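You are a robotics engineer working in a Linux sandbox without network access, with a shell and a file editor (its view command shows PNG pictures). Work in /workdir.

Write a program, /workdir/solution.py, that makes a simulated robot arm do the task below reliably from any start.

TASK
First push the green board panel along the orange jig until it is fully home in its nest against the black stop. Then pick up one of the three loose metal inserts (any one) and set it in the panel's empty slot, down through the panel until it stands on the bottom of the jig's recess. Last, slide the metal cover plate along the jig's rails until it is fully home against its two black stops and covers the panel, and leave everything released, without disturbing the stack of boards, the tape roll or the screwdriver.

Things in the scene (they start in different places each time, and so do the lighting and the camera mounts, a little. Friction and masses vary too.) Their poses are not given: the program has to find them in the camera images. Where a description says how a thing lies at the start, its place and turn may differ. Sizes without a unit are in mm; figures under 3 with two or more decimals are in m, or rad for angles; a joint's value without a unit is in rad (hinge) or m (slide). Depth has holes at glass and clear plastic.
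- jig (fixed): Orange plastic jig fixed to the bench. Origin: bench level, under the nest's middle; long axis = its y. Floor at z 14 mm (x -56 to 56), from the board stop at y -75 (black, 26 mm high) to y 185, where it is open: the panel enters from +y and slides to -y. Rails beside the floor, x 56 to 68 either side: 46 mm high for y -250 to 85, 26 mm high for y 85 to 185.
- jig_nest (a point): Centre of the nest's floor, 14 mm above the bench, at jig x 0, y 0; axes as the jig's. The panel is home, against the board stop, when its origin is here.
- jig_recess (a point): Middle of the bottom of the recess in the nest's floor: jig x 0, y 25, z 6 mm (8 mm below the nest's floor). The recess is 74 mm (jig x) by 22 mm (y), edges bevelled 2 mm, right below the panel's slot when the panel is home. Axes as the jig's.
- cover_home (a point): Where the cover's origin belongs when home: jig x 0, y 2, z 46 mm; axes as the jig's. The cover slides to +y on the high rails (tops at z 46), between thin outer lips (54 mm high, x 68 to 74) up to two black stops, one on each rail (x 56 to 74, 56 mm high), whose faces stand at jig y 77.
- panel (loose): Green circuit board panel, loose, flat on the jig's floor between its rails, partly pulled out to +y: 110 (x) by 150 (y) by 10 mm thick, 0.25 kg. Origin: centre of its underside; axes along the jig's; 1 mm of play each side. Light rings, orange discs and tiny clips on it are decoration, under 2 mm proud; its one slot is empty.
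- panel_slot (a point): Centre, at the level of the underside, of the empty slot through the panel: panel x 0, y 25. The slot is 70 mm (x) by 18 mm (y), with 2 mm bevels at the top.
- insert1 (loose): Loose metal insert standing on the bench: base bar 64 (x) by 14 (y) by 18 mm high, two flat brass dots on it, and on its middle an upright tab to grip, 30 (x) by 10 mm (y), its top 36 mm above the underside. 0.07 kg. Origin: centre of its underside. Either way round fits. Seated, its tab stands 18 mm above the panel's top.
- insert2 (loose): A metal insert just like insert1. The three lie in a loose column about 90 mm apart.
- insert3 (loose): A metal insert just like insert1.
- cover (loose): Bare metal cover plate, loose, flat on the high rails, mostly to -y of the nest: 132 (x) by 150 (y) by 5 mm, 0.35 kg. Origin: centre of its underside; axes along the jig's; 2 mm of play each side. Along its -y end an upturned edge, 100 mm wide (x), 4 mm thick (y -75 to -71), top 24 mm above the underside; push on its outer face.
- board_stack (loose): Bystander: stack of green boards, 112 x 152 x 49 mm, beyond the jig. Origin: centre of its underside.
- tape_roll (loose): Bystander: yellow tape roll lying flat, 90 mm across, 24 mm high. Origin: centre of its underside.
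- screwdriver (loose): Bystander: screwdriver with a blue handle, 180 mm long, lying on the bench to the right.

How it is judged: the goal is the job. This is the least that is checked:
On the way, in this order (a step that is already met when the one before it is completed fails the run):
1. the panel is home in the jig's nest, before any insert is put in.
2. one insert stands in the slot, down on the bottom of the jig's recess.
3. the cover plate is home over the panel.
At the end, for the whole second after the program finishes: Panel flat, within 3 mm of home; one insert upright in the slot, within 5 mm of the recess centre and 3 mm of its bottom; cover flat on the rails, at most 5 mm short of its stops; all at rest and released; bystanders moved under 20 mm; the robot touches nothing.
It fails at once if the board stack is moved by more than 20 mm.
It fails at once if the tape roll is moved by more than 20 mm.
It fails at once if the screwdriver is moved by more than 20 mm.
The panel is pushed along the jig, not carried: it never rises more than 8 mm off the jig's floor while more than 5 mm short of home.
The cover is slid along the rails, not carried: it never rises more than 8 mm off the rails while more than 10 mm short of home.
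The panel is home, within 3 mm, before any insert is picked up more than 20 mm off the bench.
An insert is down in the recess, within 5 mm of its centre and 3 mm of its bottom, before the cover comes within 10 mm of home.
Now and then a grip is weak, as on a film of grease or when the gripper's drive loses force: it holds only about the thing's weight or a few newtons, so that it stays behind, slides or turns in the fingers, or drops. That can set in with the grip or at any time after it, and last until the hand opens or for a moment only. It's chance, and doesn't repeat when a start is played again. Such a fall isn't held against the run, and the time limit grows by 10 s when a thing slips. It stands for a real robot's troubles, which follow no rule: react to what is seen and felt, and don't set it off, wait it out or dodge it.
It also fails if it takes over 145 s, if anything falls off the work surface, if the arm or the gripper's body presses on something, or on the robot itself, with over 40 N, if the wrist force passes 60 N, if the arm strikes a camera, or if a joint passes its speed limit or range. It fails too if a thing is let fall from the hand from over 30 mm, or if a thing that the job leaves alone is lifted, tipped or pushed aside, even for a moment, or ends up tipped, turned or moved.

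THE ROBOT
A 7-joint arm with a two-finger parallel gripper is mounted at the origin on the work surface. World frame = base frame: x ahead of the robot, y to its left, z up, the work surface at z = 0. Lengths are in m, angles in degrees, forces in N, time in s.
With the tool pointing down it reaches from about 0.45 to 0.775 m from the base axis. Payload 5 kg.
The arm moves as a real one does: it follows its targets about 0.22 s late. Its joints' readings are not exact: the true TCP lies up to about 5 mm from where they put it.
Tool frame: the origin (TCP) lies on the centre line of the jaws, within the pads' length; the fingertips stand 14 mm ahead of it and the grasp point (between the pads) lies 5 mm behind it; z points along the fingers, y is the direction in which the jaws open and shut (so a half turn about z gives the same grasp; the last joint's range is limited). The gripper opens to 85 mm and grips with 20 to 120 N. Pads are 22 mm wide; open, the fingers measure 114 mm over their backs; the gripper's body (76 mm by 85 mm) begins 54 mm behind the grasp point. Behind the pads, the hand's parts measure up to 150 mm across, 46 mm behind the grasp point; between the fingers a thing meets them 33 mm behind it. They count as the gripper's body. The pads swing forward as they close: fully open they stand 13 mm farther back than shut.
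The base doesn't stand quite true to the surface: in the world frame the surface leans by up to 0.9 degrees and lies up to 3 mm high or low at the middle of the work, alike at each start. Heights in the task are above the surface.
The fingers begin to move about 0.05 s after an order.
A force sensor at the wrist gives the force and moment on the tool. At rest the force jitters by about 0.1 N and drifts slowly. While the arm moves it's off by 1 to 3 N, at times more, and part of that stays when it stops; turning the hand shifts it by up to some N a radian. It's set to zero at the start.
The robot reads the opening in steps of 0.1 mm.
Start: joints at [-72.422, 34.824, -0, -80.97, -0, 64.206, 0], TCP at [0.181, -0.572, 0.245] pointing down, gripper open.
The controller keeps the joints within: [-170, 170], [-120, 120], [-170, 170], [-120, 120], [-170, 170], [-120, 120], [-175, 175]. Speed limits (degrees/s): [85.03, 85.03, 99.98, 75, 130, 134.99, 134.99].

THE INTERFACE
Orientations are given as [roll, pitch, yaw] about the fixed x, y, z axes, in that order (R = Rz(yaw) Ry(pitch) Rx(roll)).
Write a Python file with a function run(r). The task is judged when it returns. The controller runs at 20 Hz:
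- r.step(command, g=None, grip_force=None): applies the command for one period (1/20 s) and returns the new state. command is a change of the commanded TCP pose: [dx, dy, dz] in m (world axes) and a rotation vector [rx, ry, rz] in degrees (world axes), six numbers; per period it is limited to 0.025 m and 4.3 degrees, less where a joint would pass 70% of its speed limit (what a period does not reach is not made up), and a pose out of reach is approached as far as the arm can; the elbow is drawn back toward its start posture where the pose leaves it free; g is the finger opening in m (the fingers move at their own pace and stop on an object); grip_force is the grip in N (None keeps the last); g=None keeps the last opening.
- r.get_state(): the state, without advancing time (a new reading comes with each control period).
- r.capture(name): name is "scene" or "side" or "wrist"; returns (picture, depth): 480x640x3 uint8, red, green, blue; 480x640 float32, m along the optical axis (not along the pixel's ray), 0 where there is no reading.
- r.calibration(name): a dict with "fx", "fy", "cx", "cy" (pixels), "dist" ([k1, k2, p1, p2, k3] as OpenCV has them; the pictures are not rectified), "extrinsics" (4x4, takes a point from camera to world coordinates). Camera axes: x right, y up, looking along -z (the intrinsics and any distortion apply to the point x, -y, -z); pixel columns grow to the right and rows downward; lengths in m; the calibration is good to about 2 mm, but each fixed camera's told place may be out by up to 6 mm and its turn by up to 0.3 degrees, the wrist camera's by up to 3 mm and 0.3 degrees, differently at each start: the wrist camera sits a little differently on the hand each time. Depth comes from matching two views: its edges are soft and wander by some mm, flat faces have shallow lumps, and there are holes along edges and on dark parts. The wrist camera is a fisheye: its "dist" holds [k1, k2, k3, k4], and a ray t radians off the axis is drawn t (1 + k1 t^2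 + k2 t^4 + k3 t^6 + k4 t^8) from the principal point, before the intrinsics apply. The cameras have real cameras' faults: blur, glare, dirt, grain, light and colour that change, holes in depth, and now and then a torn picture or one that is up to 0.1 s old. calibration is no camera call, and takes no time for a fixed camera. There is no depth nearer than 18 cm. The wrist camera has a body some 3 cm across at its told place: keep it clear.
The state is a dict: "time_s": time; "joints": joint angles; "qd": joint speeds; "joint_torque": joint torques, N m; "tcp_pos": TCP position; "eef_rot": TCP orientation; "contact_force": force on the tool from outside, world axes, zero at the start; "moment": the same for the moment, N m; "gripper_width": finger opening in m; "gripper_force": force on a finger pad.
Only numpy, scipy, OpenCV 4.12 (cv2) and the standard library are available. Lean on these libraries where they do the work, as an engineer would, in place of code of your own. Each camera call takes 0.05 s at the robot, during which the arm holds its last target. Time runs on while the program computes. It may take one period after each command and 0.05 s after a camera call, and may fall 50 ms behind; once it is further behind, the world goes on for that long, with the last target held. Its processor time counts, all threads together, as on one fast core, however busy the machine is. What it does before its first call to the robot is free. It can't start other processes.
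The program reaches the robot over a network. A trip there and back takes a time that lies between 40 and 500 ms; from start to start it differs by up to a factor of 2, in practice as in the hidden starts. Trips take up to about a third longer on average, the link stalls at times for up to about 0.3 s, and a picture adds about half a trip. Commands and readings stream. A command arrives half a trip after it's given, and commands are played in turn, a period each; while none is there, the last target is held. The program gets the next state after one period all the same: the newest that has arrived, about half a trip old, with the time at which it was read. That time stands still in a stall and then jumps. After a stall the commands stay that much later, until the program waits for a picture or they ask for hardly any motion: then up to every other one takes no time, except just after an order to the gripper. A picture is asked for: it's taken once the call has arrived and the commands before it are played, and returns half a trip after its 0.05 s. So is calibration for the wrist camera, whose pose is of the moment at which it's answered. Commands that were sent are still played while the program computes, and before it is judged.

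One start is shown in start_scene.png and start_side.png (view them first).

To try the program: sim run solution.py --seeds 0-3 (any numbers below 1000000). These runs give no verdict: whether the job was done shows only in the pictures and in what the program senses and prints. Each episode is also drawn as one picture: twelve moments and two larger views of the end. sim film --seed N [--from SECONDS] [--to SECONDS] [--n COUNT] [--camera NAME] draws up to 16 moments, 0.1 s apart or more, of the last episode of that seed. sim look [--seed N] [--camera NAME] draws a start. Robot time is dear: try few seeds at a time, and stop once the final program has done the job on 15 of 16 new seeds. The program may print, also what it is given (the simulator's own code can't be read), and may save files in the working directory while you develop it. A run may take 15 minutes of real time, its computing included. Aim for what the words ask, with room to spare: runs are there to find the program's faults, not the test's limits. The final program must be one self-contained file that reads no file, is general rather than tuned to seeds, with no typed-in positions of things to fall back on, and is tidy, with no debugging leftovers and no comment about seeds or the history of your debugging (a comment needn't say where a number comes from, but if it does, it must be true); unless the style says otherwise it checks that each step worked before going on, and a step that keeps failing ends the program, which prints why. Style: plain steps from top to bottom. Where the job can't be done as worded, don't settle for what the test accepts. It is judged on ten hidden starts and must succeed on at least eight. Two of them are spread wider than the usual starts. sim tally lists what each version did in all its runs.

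View /workdir/start_scene.png

View /workdir/start_side.png

```bash
cd /workdir; ls -la; sim --help; sim run --help; sim film --help; sim look --help; nproc; python3 -c "import sys,numpy,scipy,cv2;print(sys.version,numpy.__version__,scipy.__version__,cv2.__version__)"; python3 -c "import matplotlib"
```

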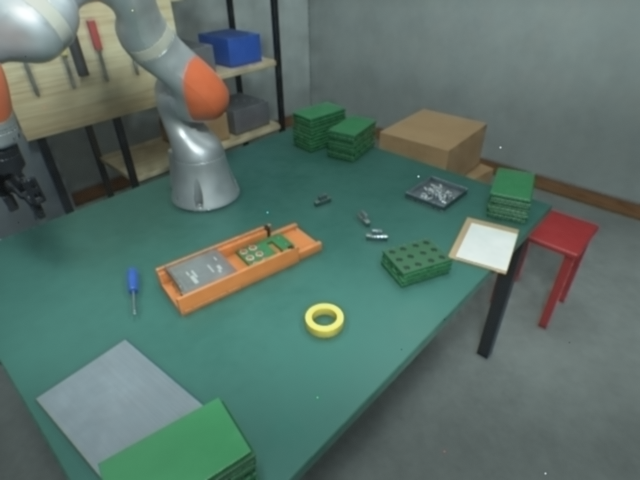

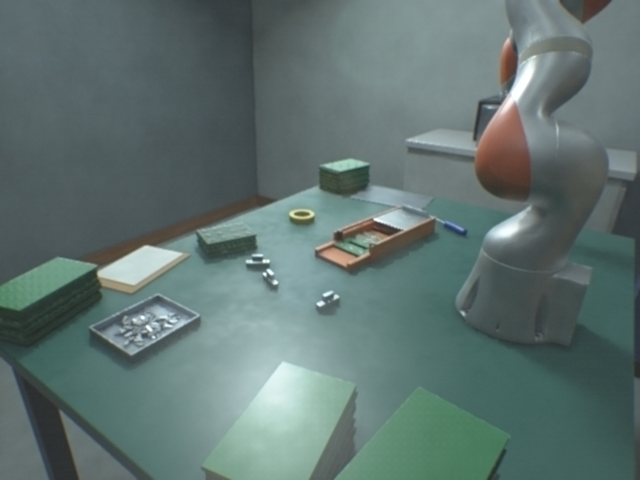

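```text
total 608
drwxr-xr-x  3 agent agent   4096 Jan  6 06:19 .
drwxr-xr-x 23 root  root    4096 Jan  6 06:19 ..
drwxr-xr-x  2 agent agent   4096 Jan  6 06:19 pics
-rw-r--r--  1 agent agent 299825 Jan  1  1970 start_scene.png
-rw-r--r--  1 agent agent 305030 Jan  1  1970 start_side.png
usage: sim [-h] {run,look,film,tally} ...

positional arguments:
  {run,look,film,tally}

options:
  -h, --help            show this help message and exit
usage: sim run [-h] [--seeds SEEDS] [--film] program

positional arguments:
  program

options:
  -h, --help     show this help message and exit
  --seeds SEEDS
  --film
usage: sim film [-h] [--seed SEED] [--from START] [--to STOP] [--n N]
                [--camera CAMERA]

options:
  -h, --help       show this help message and exit
  --seed SEED
  --from START
  --to STOP
  --n N
  --camera CAMERA
usage: sim look [-h] [--seed SEED] [--camera CAMERA]

options:
  -h, --help       show this help message and exit
  --seed SEED
  --camera CAMERA
4
3.13.15 (main, Aug  5 2026, 12:25:43) [GCC 15.3.0] 2.3.5 1.16.1 4.12.0
Traceback (most recent call last):
  File "<string>", line 1, in <module>
    import matplotlib
ModuleNotFoundError: No module named 'matplotlib'
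```

```bash
cd /workdir; mkdir -p data dev; cat > dev/probe1.py <<'E'
import numpy as np, pickle, time
from scipy.spatial.transform import Rotation as Rot
def run(r):
    out={}
    s=r.get_state(); print(s)
    for n in ['scene','side','wrist']:
        c=r.calibration(n); print(n,c)
        out[n]=(r.capture(n),c,r.get_state())
        print(r.get_state()['time_s'])
    pickle.dump(out,open('/workdir/data/p1_%d.pkl'%(time.time()*1000%1e8),'wb'))
E
sim run dev/probe1.py --seeds 0-1; ls data pics; sim look --seed 2; sim look --seed 2 --camera wrist
```

```text
seed 0: ran (3.78 s)
  peaks (forces smoothed over 0.04 s; joint_speed as a share of its limit): {'wrist_N': 0.04, 'joint_speed': 0.0}
  printed:
    {'time_s': 0.0, 'joints': array([-7.24219632e+01,  3.48243309e+01,  1.78455965e-04, -8.09703379e+01,
           -7.13575271e-06,  6.42054698e+01,  1.78590131e-04]), 'qd': array([-0.08794124, -0.03827488, -0.06913548, -0.02887093,  0.033353  ,
            0.06421066,  0.0158842 ]), 'joint_torque': array([ 2.59899816e-01, -5.82601767e+01, -3.99472162e-01,  2.38147513e+01,
           -6.31004307e-01,  2.28175414e-02,  1.31810334e-02]), 'tcp_pos': array([ 0.18120104, -0.57197304,  0.24532192]), 'eef_rot': array([-1.79999905e+02,  1.38622910e-04, -7.24219922e+01]), 'contact_force': array([0., 0., 0.]), 'moment': array([-0.00142449, -0.00092141, -0.00214265]), 'gripper_force': 0.0, 'gripper_width': 0.085426}
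    scene {'fx': 436.02666666666664, 'fy': 436.02666666666664, 'cx': 319.5, 'cy': 239.5, 'dist': array([-0.05,  0.06,  0.  ,  0.  ,  0.  ]), 'extrinsics': array([[ 0.71844091, -0.40460812,  0.56580467,  1.22790838],
           [ 0.69558136,  0.42145103, -0.58184672, -0.70158679],
           [-0.00303906,  0.81158567,  0.58422553,  0.78262029],
           [ 0.        ,  0.        ,  0.        ,  1.        ]])}
    0.4667
    side {'fx': 426.15999999999997, 'fy': 426.15999999999997, 'cx': 319.5, 'cy': 239.5, 'dist': array([-0.05,  0.06,  0.  ,  0.  ,  0.  ]), 'extrinsics': array([[-0.82336777,  0.24034937, -0.51409892, -0.10431268],
           [-0.56710164, -0.31417797,  0.7613724 ,  0.95842804],
           [ 0.02147683,  0.91843584,  0.39498653,  0.54754034],
           [ 0.        ,  0.        ,  0.        ,  1.        ]])}
    1.1083
    wrist {'fx': 237.05, 'fy': 237.6, 'cx': 319.5, 'cy': 239.5, 'dist': array([0.3497, 0.0012, 0.    , 0.    ]), 'extrinsics': array([[-9.53161986e-01,  2.91542534e-01,  8.05306174e-02,
             2.17313932e-01],
           [-3.02459367e-01, -9.19412685e-01, -2.51393411e-01,
            -6.30710125e-01],
           [ 7.48999202e-04, -2.63975882e-01,  9.64528990e-01,
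             3.75005703e-01],
           [ 0.00000000e+00,  0.00000000e+00,  0.00000000e+00,
             1.00000000e+00]])}
    2.275
seed 1: ran (3.21 s)
  peaks (forces smoothed over 0.04 s; joint_speed as a share of its limit): {'wrist_N': 0.04, 'joint_speed': 0.0}
  printed:
    {'time_s': 0.0, 'joints': array([-7.24218482e+01,  3.48244363e+01,  1.80946552e-05, -8.09704523e+01,
            2.53470104e-05,  6.42057740e+01, -4.86925121e-05]), 'qd': array([-0.07541241, -0.00645614,  0.09432744,  0.04524902,  0.04410783,
           -0.00082375,  0.04043046]), 'joint_torque': array([ 2.61813631e-01, -5.82459361e+01, -3.92626187e-01,  2.38317031e+01,
           -6.18318963e-01,  2.82869288e-02,  1.29580639e-02]), 'tcp_pos': array([ 0.18120004, -0.57197059,  0.24532009]), 'eef_rot': array([-1.79999967e+02,  6.62612398e-04, -7.24217957e+01]), 'contact_force': array([0., 0., 0.]), 'moment': array([ 0.00211439, -0.00483763,  0.00143126]), 'gripper_force': 0.0, 'gripper_width': 0.085426}
    scene {'fx': 436.02666666666664, 'fy': 436.02666666666664, 'cx': 319.5, 'cy': 239.5, 'dist': array([-0.05,  0.06,  0.  ,  0.  ,  0.  ]), 'extrinsics': array([[ 0.72802831, -0.38442579,  0.56761923,  1.23055944],
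           [ 0.68554089,  0.40472809, -0.60516846, -0.72314545],
           [ 0.00291091,  0.82970596,  0.55819311,  0.74431681],
           [ 0.        ,  0.        ,  0.        ,  1.        ]])}
    0.35
    side {'fx': 426.15999999999997, 'fy': 426.15999999999997, 'cx': 319.5, 'cy': 239.5, 'dist': array([-0.05,  0.06,  0.  ,  0.  ,  0.  ]), 'extrinsics': array([[-0.83446609,  0.20988866, -0.50952242, -0.10469255],
           [-0.55084315, -0.34360311,  0.76059761,  0.97281134],
           [-0.01543267,  0.91535985,  0.40234088,  0.56190594],
           [ 0.        ,  0.        ,  0.        ,  1.        ]])}
    0.9167
    wrist {'fx': 237.05, 'fy': 237.6, 'cx': 319.5, 'cy': 239.5, 'dist': array([0.3497, 0.0012, 0.    , 0.    ]), 'extrinsics': array([[-9.53162052e-01,  2.91542337e-01,  8.05305402e-02,
             2.17310620e-01],
           [-3.02459156e-01, -9.19412751e-01, -2.51393421e-01,
            -6.30710795e-01],
           [ 7.48980211e-04, -2.63975868e-01,  9.64528994e-01,
             3.75005495e-01],
           [ 0.00000000e+00,  0.00000000e+00,  0.00000000e+00,
             1.00000000e+00]])}
    1.7583
2 run
data:
p1_16398814.pkl
p1_16398958.pkl

pics:
picture: /workdir/pics/look_1.png
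picture: /workdir/pics/look_2.png
```

View /workdir/pics/look_1.png

View /workdir/pics/look_2.png

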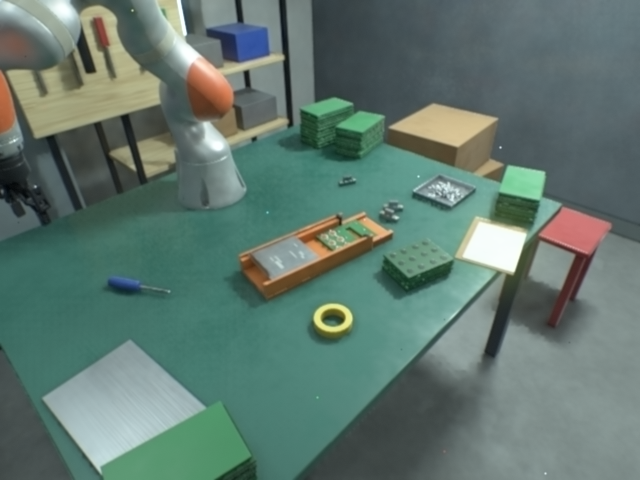

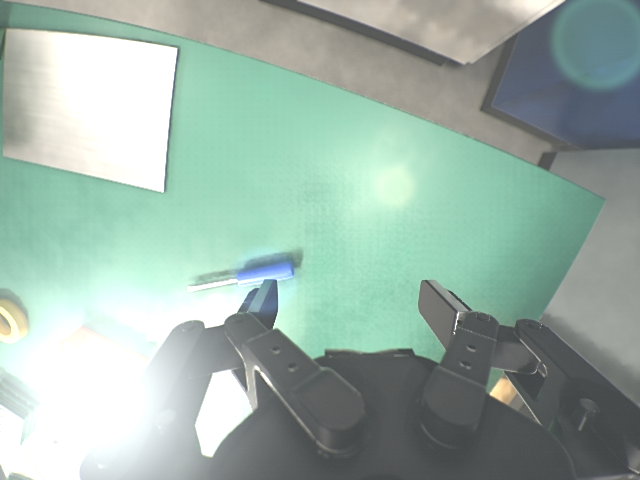

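```bash
cd /workdir; cat > dev/u.py <<'E'
import numpy as np, cv2, pickle
from scipy.spatial.transform import Rotation as Rot
def rays(c,fish):
    u,v=np.meshgrid(np.arange(640.),np.arange(480.))
    K=np.array([[c['fx'],0,c['cx']],[0,c['fy'],c['cy']],[0,0,1]])
    p=np.stack([u,v],-1).reshape(-1,1,2)
    if fish: q=cv2.fisheye.undistortPoints(p,K,np.array(c['dist'][:4]))
    else: q=cv2.undistortPoints(p,K,np.array(c['dist']))
    q=q.reshape(480,640,2)
    return np.dstack([q[...,0],-q[...,1],-np.ones((480,640))])
def cloud(d,c,fish):
    T=c['extrinsics']; return (rays(c,fish)*d[...,None])@T[:3,:3].T+T[:3,3]
def proj(P,c,fish):
    T=c['extrinsics']; q=(P-T[:3,3])@T[:3,:3]
    x=q[...,0]/-q[...,2]; y=-q[...,1]/-q[...,2]; k=c['dist']
    r=np.hypot(x,y)+1e-12
    if fish:
        t=np.arctan(r); s=t*(1+k[0]*t**2+k[1]*t**4)/r
    else: s=1+k[0]*r*r+k[1]*r**4
    return np.stack([c['fx']*x*s+c['cx'],c['fy']*y*s+c['cy']],-1)
def ortho(img,c,fish,x0,x1,y0,y1,z,res):
    X,Y=np.meshgrid(np.arange(x1,x0,-res),np.arange(y1,y0,-res),indexing='ij')
    uv=proj(np.dstack([X,Y,np.full_like(X,z)]),c,fish).astype(np.float32)
    return cv2.remap(img,uv[...,0],uv[...,1],cv2.INTER_CUBIC)
def zc(z,d,lo=-.01,hi=.07):
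    im=cv2.applyColorMap((np.clip((z-lo)/(hi-lo),0,1)*255).astype(np.uint8),cv2.COLORMAP_TURBO); im[d==0]=0; return im
E
cat > dev/v1.py <<'E'
from u import *
import glob
for f in sorted(glob.glob('/workdir/data/p1_*'))[:1]:
    o=pickle.load(open(f,'rb')); rows=[]
    for n in o:
        (im,d),c,s=o[n]; P=cloud(d,c,n=='wrist')
        rows.append(np.hstack([im[...,::-1],zc(P[...,2],d)]))
    cv2.imwrite('/workdir/pics/a.png',np.vstack(rows))
    rows=[ortho(o[n][0][0][...,::-1].copy(),o[n][1],0,.2,1.0,-.6,.7,.02,.001) for n in ['scene','side']]
    cv2.imwrite('/workdir/pics/b.png',np.vstack(rows))
    s=o['wrist'][2];R=Rot.from_euler('xyz',s['eef_rot'],degrees=True).as_matrix();T=o['wrist'][1]['extrinsics']
    print(R.T@T[:3,:3],R.T@(T[:3,3]-s['tcp_pos']))
E
cd dev; python3 v1.py
```

View /workdir/pics/a.png

View /workdir/pics/b.png

```text
[[ 4.75353208e-04  9.64531276e-01  2.63968166e-01]
 [ 9.99999605e-01 -2.60225651e-04 -8.49940522e-04]
 [-7.51102928e-04  2.63968465e-01 -9.64531018e-01]] [ 0.06690086 -0.01668433 -0.1296862 ]
```

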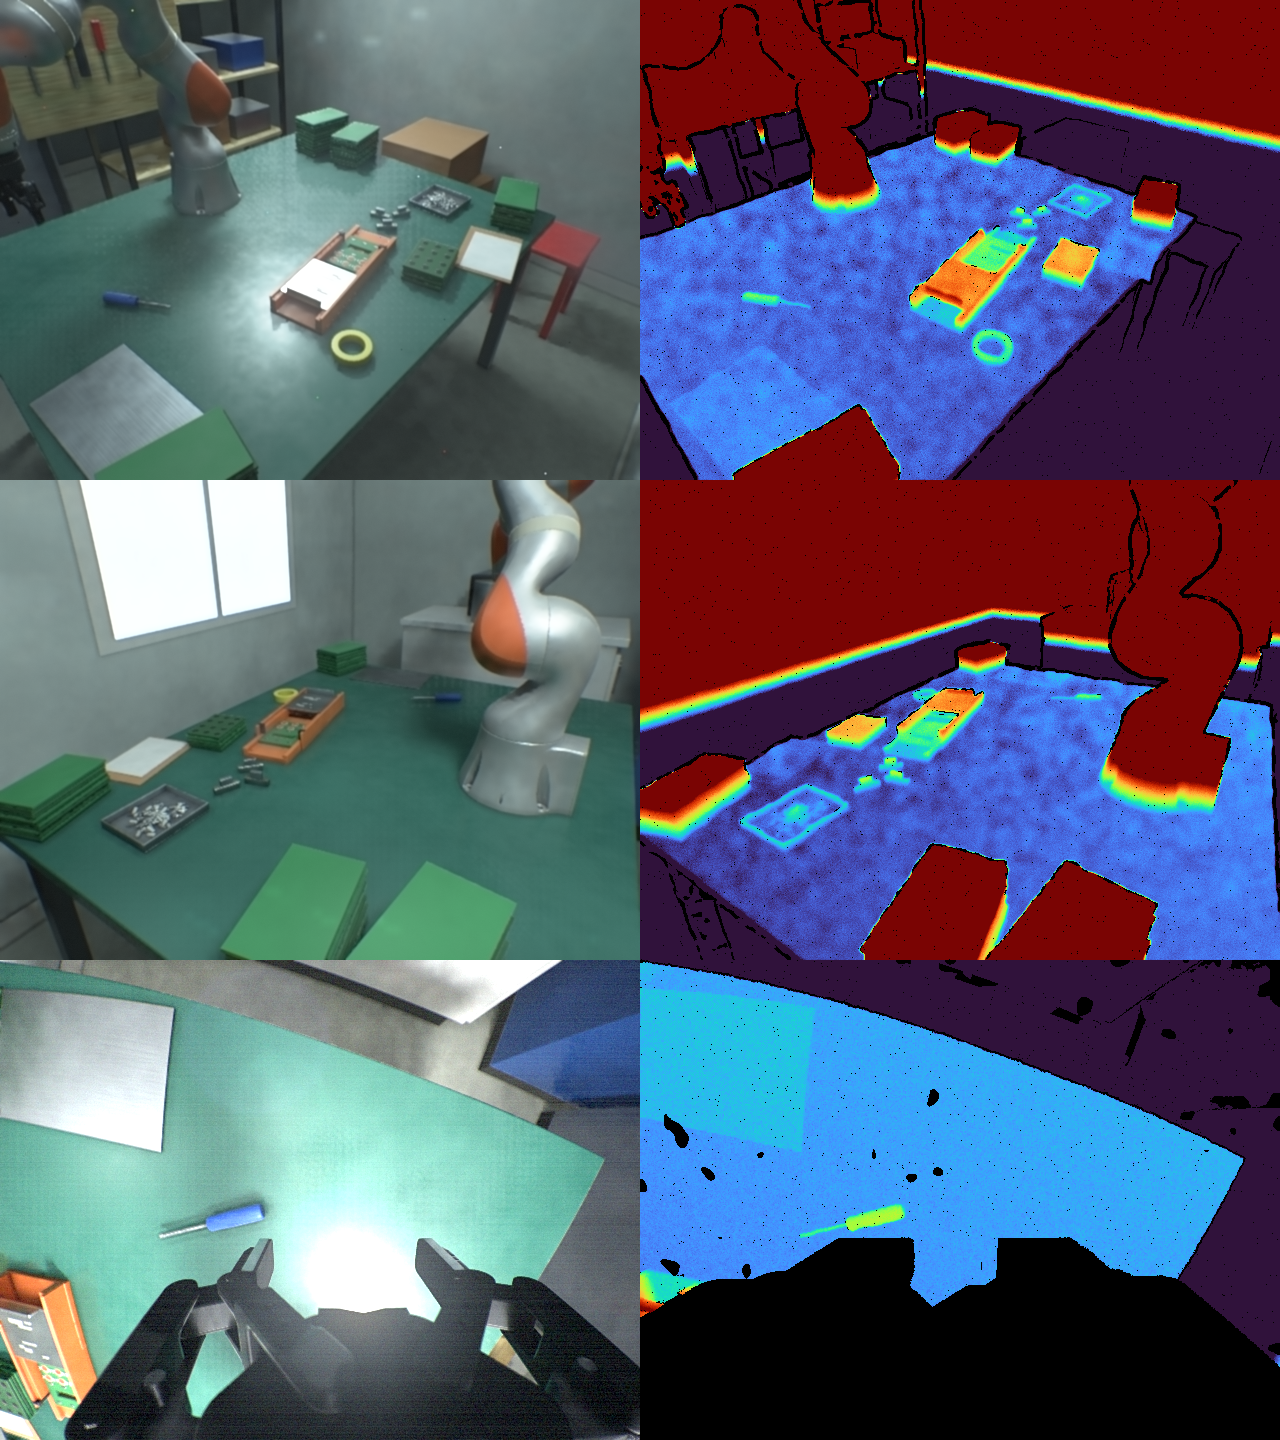

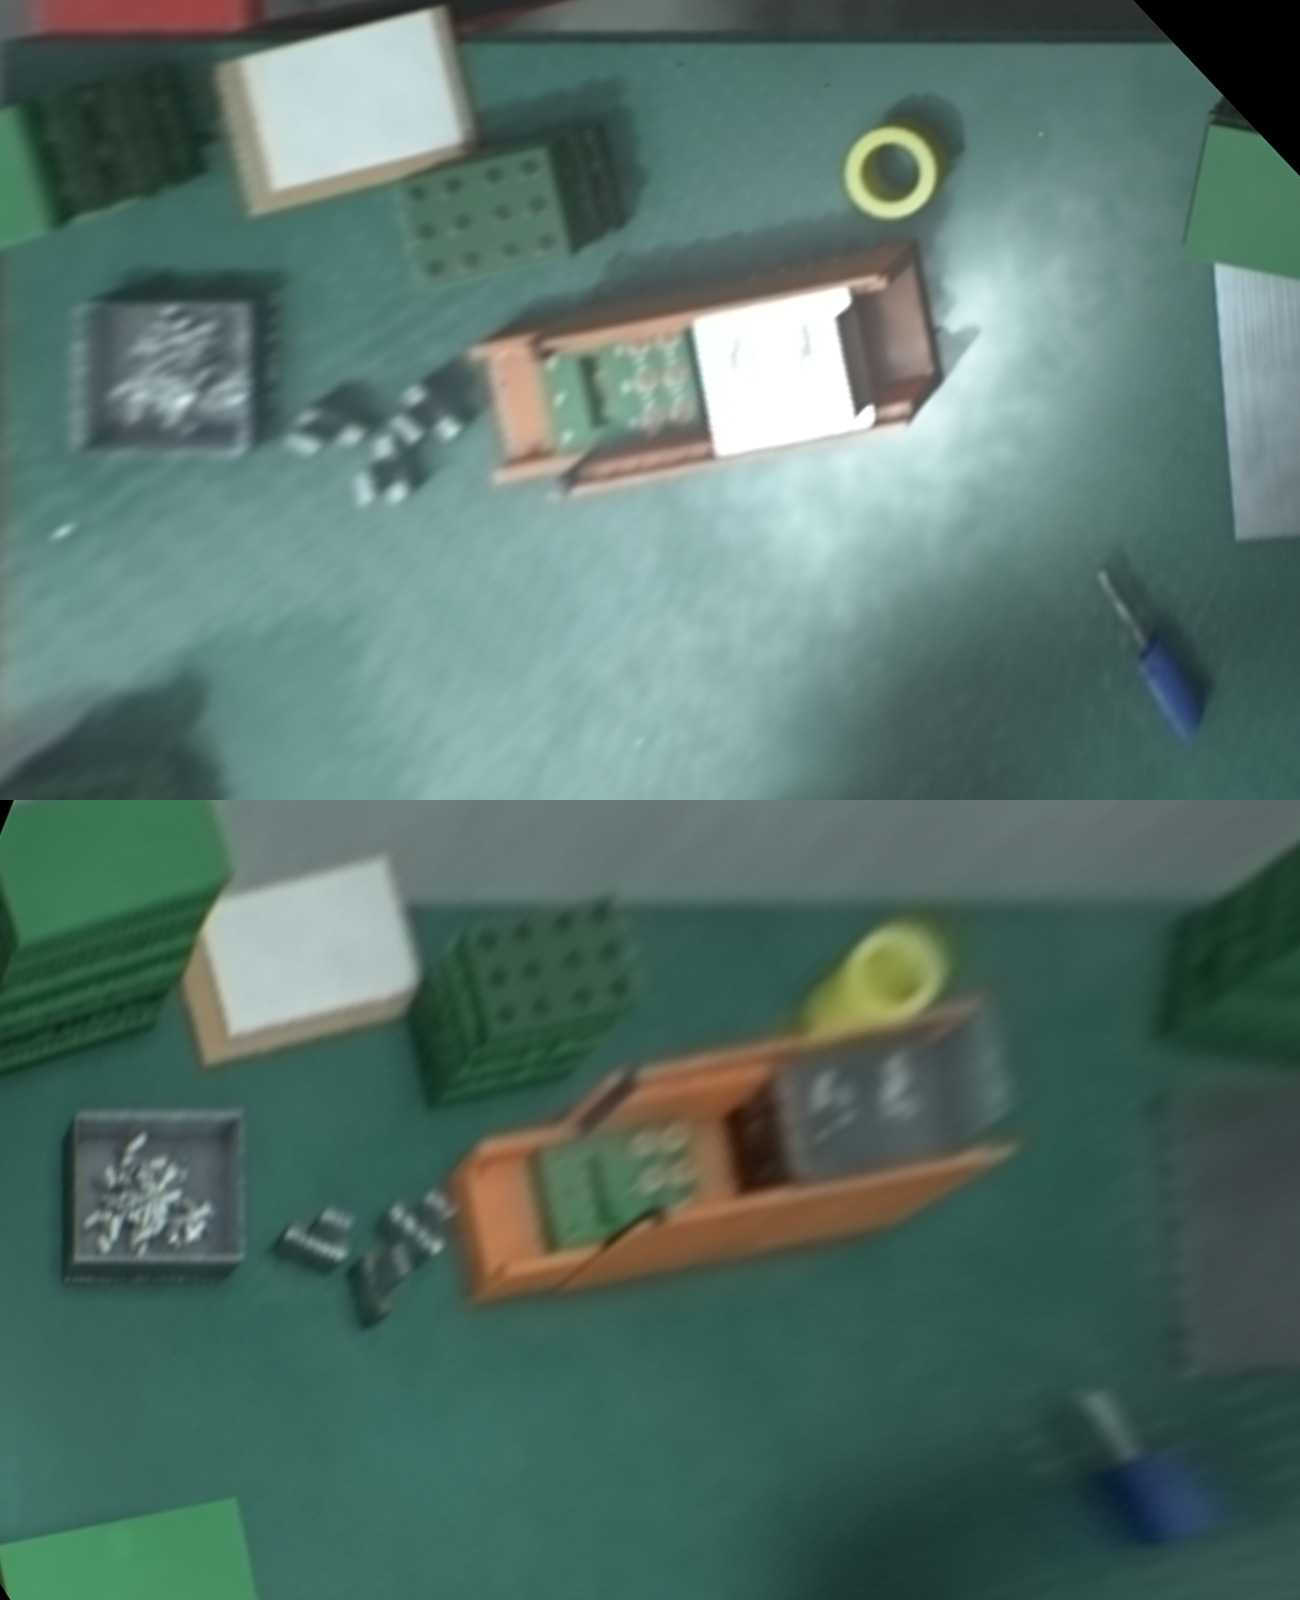

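```bash
cd /workdir; rm data/*; cat > dev/probe1.py <<'E'
import numpy as np, pickle, time, glob
def run(r):
    out={}
    for n in ['scene','side']:
        c=r.calibration(n)
        out[n]=(r.capture(n),c,r.get_state())
    print(r.get_state()['time_s'])
    pickle.dump(out,open('/workdir/data/p1_%.4f.pkl'%(out['scene'][1]['extrinsics'][0,3]),'wb'))
    print(out['scene'][1]['extrinsics'][0,3])
E
sim run dev/probe1.py --seeds 0-11 | grep -v -e peaks -e printed | paste - - -
cat > dev/v2.py <<'E'
from u import *
import glob
T=[]
for f in sorted(glob.glob('/workdir/data/p1_*')):
    o=pickle.load(open(f,'rb'))
    t=ortho(o['scene'][0][0][...,::-1].copy(),o['scene'][1],0,.2,1.0,-.55,.7,.02,.0025)
    cv2.putText(t,f[-10:-4],(5,300),0,.6,(0,0,255),2)
    for rr in (.45,.775): cv2.circle(t,(int(.7/.0025),int(1/.0025)),int(rr/.0025),(0,255,255),1)
    T.append(t)
cv2.imwrite('/workdir/pics/a.png',np.vstack([np.hstack(T[i:i+3]) for i in range(0,12,3)]))
E
cd dev; python3 v2.py
```

View /workdir/pics/a.png

```text
seed 0: ran (2.63 s)	    1.1083	    1.2279083773969741
seed 1: ran (2.37 s)	    0.9167	    1.2305594410902188
seed 2: ran (2.48 s)	    0.9833	    1.2471636815259612
seed 3: ran (2.37 s)	    0.9	    1.2463923605552312
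seed 4: ran (2.83 s)	    1.25	    1.2439622035201496
seed 5: ran (2.49 s)	    1.0	    1.2341876288986966
seed 6: ran (2.49 s)	    0.95	    1.2295432012679828
seed 7: ran (2.5 s)	    1.0167	    1.2220125745096588
seed 8: ran (2.6 s)	    1.1083	    1.2610685913482444
seed 9: ran (2.29 s)	    0.8167	    1.235352460843695
seed 10: ran (2.48 s)	    0.9083	    1.2310062702431463
seed 11: ran (2.38 s)	    0.9167	    1.2225892696050757
12 run
```

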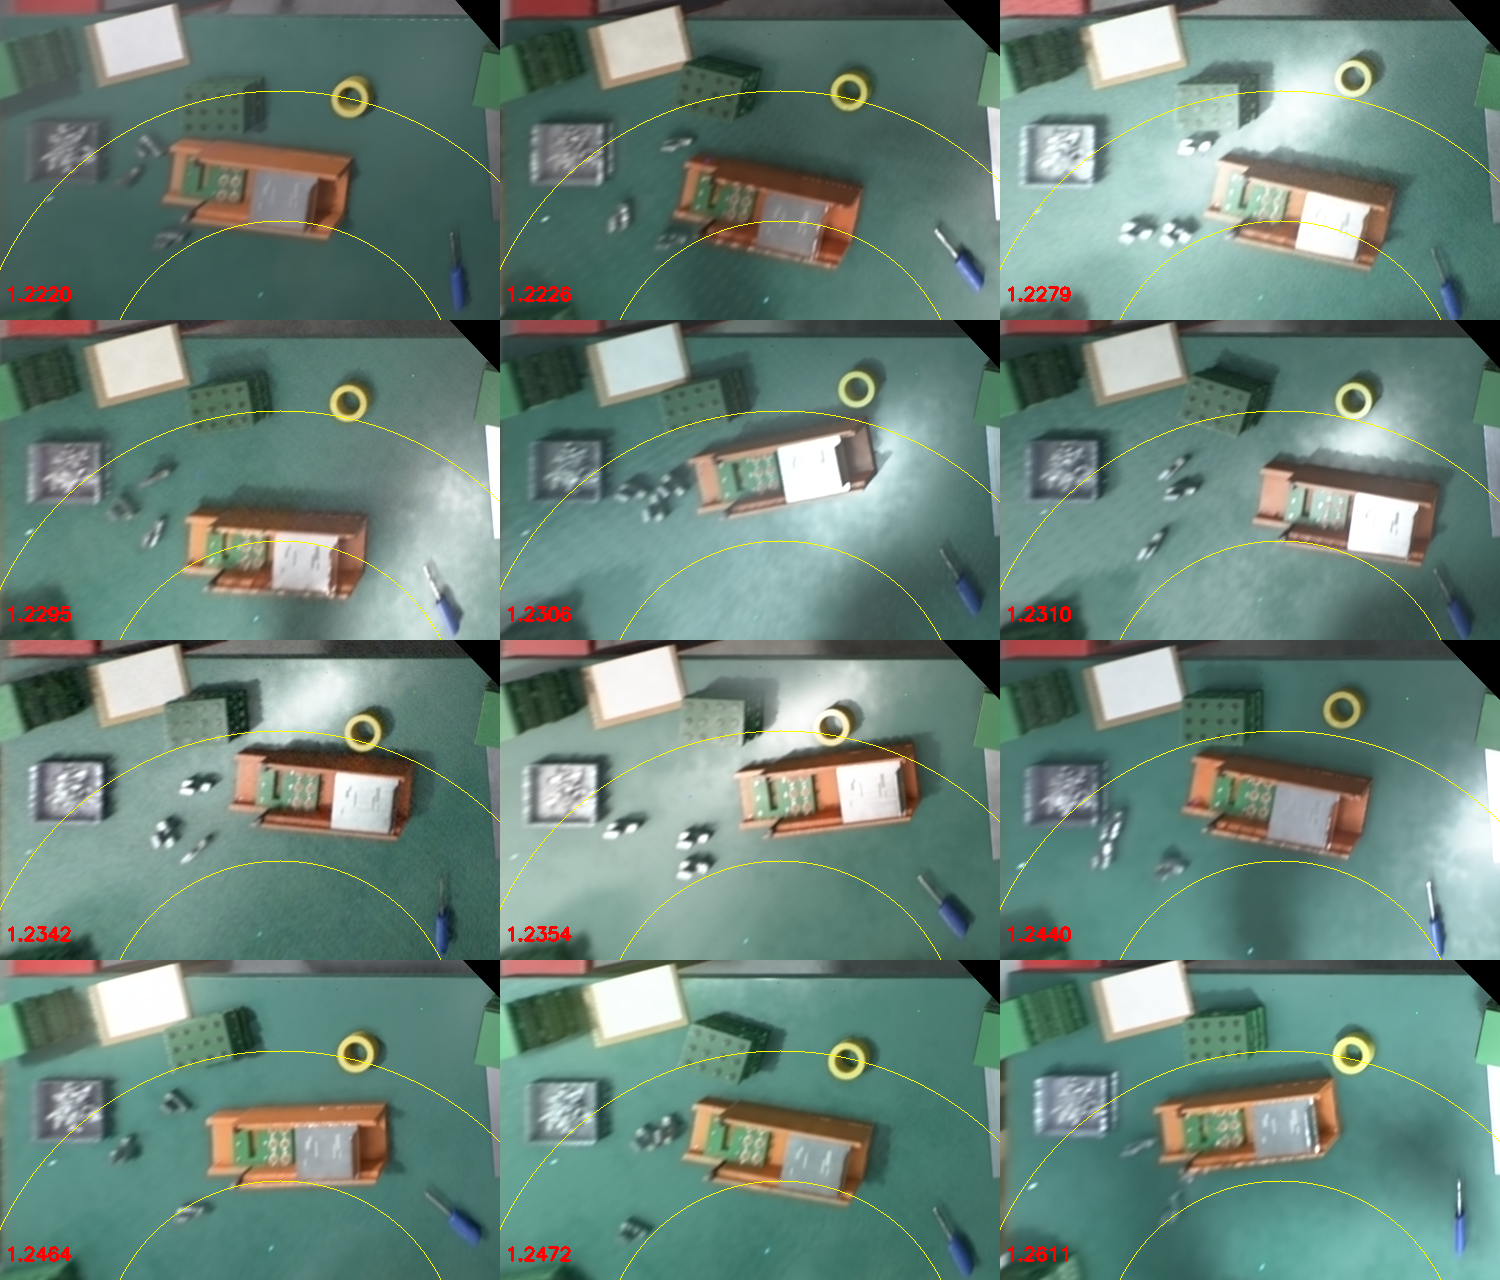

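```bash
cd /workdir/dev; cat > coarse.py <<'E'
from u import *
import time
def bench_plane(P):
    P=P[np.abs(P[:,2])<.025]
    A=np.c_[P[:,:2],np.ones(len(P))]; keep=np.ones(len(P),bool)
    for tol in (.01,.006,.004,.003):
        k=np.linalg.lstsq(A[keep],P[keep,2],rcond=None)[0]; keep=np.abs(A@k-P[:,2])<tol
    return k
def jig_template(x,y):
    ax=np.abs(x); h=np.zeros_like(x); w=((ax<.095)&(y>-.275)&(y<.205)).astype(float)
    ins=(ax<.074)&(y>-.25)&(y<.185)
    h[ins]=.014
    h[ins&(ax>.056)]=.026
    h[ins&(ax>.056)&(y<.085)]=.05
    h[ins&(ax<=.056)&(y<.14)]=.022
    h[ins&(ax<=.056)&(y<-.05)]=.05
    w[ins&(ax<=.056)&((y<-.19)|((y>-.09)&(y<-.02)))]=0
    return h,w
def find_jig(P):
    k=bench_plane(P); h=P[:,2]-P[:,:2]@k[:2]-k[2]
    res=.006;lo=np.array([.1,-.7]);n=(150,233)
    ij=np.floor((P[:,:2]-lo)/res).astype(int); ok=(ij>=0).all(1)&(ij<n).all(1)&(h>-.01)
    H=np.full(n,-1,np.float32); np.maximum.at(H,tuple(ij[ok].T),np.clip(h[ok],0,.07))
    V=(H>=0).astype(np.float32);H*=V
    g=np.arange(-48,49)*res;X,Y=np.meshgrid(g,g,indexing='ij');best=(9,)
    cor=lambda a,b:cv2.filter2D(a,-1,b.astype(np.float32),borderType=cv2.BORDER_CONSTANT)
    L=[]
    for yaw in np.radians(np.arange(-180,180,4)):
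        t,w=jig_template(X*np.cos(yaw)+Y*np.sin(yaw),-X*np.sin(yaw)+Y*np.cos(yaw))
        tt=cor(V,w*t*t)
        e=(cor(H*H,w)-2*cor(H,w*t)+tt)/(tt+1e-9); e[tt<.3*(w*t*t).sum()]=9
        i=np.unravel_index(e.argmin(),n); L.append(e[i])
        if e[i]<best[0]: best=(e[i],lo+(np.array(i)+.5)*res,yaw)
    return best,k,L
if __name__=='__main__':
  import glob
  for f in sorted(glob.glob('/workdir/data/p1_*')):
    o=pickle.load(open(f,'rb'));Ps=[]
    for n in o:
        (im,d),c,s=o[n];P=cloud(d,c,0)[d>0];Ps.append(P[(P[:,0]>.2)&(P[:,0]<.95)&(abs(P[:,1])<.6)])
    t=time.process_time();b,k,L=find_jig(Ps[0]);print(f[-10:-4],b[0],b[1],np.degrees(b[2]),k.round(4),bench_plane(Ps[1]).round(4),min(L[:20]+L[70:]),time.process_time()-t)
E
python3 coarse.py
```

```text
1.2220 0.18277416 [ 0.955 -0.601] -104.0 [-0.0069 -0.0019  0.005 ] [-0.001  -0.0038  0.0024] 0.18277416 3.341812162
1.2226 0.17678455 [ 0.961 -0.613] -104.0 [-0.0071 -0.004   0.0056] [-0.0012 -0.0019  0.004 ] 0.17678455 3.3253666630000005
1.2279 0.1800393 [ 0.967 -0.601] -100.0 [-0.0084  0.0001  0.0175] [-0.0063 -0.0014 -0.0021] 0.18766794 3.3202281759999988
1.2295 0.17310518 [ 0.967 -0.607] -104.0 [-0.001  -0.0035  0.004 ] [ 0.0029 -0.0042  0.0048] 0.17310518 3.2790487309999996
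1.2306 0.16014229 [0.625 0.029] 12.000000000000002 [-0.0023 -0.0005  0.001 ] [-0.0031 -0.004   0.0008] 0.1757315 3.274047660999999
1.2310 0.18013531 [ 0.967 -0.601] -104.0 [-0.0006 -0.0022  0.003 ] [-0.0039  0.0005 -0.0011] 0.18013531 3.3034102510000025
1.2342 0.18003446 [ 0.961 -0.607] -104.0 [-0.0052 -0.0052  0.0058] [ 0.0002 -0.0019  0.0017] 0.18003446 3.267403428999998
1.2354 0.17578335 [ 0.967 -0.595] -100.0 [-0.0021  0.0007  0.0043] [-0.0039  0.0008 -0.0099] 0.183931 3.287469979000001
1.2440 0.17859049 [ 0.961 -0.601] -100.0 [-0.0059 -0.0024  0.0095] [-0.0034 -0.0007 -0.0033] 0.18359189 3.316718236
1.2464 0.1733572 [ 0.547 -0.007] 0.0 [-0.0023 -0.0054  0.0001] [-0.0001 -0.0081  0.007 ] 0.17672525 3.291718267000004
1.2472 0.18179165 [ 0.967 -0.607] -104.0 [-0.0036  0.0019  0.0029] [ 0.0036 -0.0016 -0.0019] 0.18179165 3.261764195000005
1.2611 0.14383265 [0.589 0.119] 8.0 [-0.0008 -0.0067 -0.0007] [-0.0024 -0.0062  0.0045] 0.18687835 3.246795546999998
```

```bash
cd /workdir/dev; cat > coarse.py <<'E'
from u import *
import time
def bench_plane(P):
    P=P[np.abs(P[:,2])<.025]
    A=np.c_[P[:,:2],np.ones(len(P))]; keep=np.ones(len(P),bool)
    for tol in (.01,.006,.004,.003):
        k=np.linalg.lstsq(A[keep],P[keep,2],rcond=None)[0]; keep=np.abs(A@k-P[:,2])<tol
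    return k
def find_jig(views):
    Q=[]
    for P,C in views:
        k=bench_plane(P); h=P[:,2]-P[:,:2]@k[:2]-k[2]; C=C.astype(float)
        m=(C[:,0]>1.12*C[:,1]+4)&(C[:,0]>1.15*C[:,2])&(h>.006)&(h<.065)
        Q.append(np.c_[P[m,:2],h[m]])
    Q=np.vstack(Q)
    ij=((Q[:,:2]-Q[:,:2].min(0))/.005).astype(int); G=np.zeros(ij.max(0)+1,np.uint8);G[tuple(ij.T)]=1
    n,L=cv2.connectedComponents(cv2.dilate(G,np.ones((3,3),np.uint8)));l=L[tuple(ij.T)]
    Q=Q[l==np.bincount(l).argmax()]
    (cx,cy),(w,l),a=cv2.minAreaRect(Q[:,:2].astype(np.float32)*1000)
    if w>l: w,l,a=l,w,a+90
    a=np.radians(a);ey=np.array([-np.sin(a),np.cos(a)]);c=np.array([cx,cy])/1000
    y=(Q[:,:2]-c)@ey
    hp,hm=np.percentile(Q[y>.15,2],90),np.percentile(Q[y<-.15,2],90)
    if hp>hm: a+=np.pi;ey=-ey
    return c+ey*.0325,(a+np.pi)%(2*np.pi)-np.pi,w,l,hp,hm
if __name__=='__main__':
  import glob
  for f in sorted(glob.glob('/workdir/data/p1_*')):
    o=pickle.load(open(f,'rb'));Ps=[]
    for n in o:
        (im,d),c,s=o[n];P=cloud(d,c,0);m=(d>0)&(P[...,0]>.2)&(P[...,0]<.95)&(abs(P[...,1])<.6);Ps.append((P[m],im[m]))
    for V in (Ps,Ps[:1],Ps[1:]):
      t=time.process_time();b=find_jig(V);print(f[-10:-4],b[0].round(3),np.degrees(b[1]).round(1),np.round(b[2:],3),round(time.process_time()-t,2))
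E
python3 coarse.py
```

```text
1.2220 [0.545 0.096] -16.2 [2.41787e+02 4.60334e+02 5.00000e-02 2.30000e-02] 0.04
1.2220 [0.527 0.1  ] -7.1 [2.06314e+02 4.52498e+02 5.10000e-02 2.20000e-02] 0.02
1.2220 [0.577 0.094] -7.6 [1.98285e+02 4.26869e+02 4.70000e-02 2.30000e-02] 0.01
1.2226 [0.5   0.067] -12.1 [2.48743e+02 4.52748e+02 5.00000e-02 2.40000e-02] 0.03
1.2226 [0.478 0.072] -12.1 [2.04001e+02 4.52020e+02 5.00000e-02 2.40000e-02] 0.02
1.2226 [0.526 0.059] -12.2 [1.95201e+02 4.48002e+02 4.80000e-02 2.40000e-02] 0.01
1.2279 [ 0.516 -0.033] -13.0 [1.86064e+02 4.51850e+02 4.80000e-02 2.40000e-02] 0.03
1.2279 [ 0.479 -0.145] 167.9 [1.63783e+02 3.24096e+02 4.50000e-02 4.80000e-02] 0.02
1.2279 [ 0.518 -0.033] -12.6 [1.82382e+02 4.50990e+02 4.80000e-02 2.40000e-02] 0.01
1.2295 [0.437 0.048] -3.2 [1.98376e+02 4.46610e+02 5.10000e-02 2.40000e-02] 0.03
1.2295 [0.428 0.046] -1.6 [1.78505e+02 4.45177e+02 5.20000e-02 2.30000e-02] 0.02
1.2295 [0.448 0.056] -3.5 [1.76316e+02 4.28584e+02 5.10000e-02 2.40000e-02] 0.01
1.2306 [0.628 0.043] 11.8 [1.70257e+02 4.77371e+02 2.20000e-02 4.60000e-02] 0.03
Traceback (most recent call last):
  File "/workdir/dev/coarse.py", line 33, in <module>
    t=time.process_time();b=find_jig(V);print(f[-10:-4],b[0].round(3),np.degrees(b[1]).round(1),np.round(b[2:],3),round(time.process_time()-t,2))
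                            ~~~~~~~~^^^
  File "/workdir/dev/coarse.py", line 23, in find_jig
    hp,hm=np.percentile(Q[y>.15,2],90),np.percentile(Q[y<-.15,2],90)
          ~~~~~~~~~~~~~^^^^^^^^^^^^^^^
IndexError: index -1 is out of bounds for axis 0 with size 0
```

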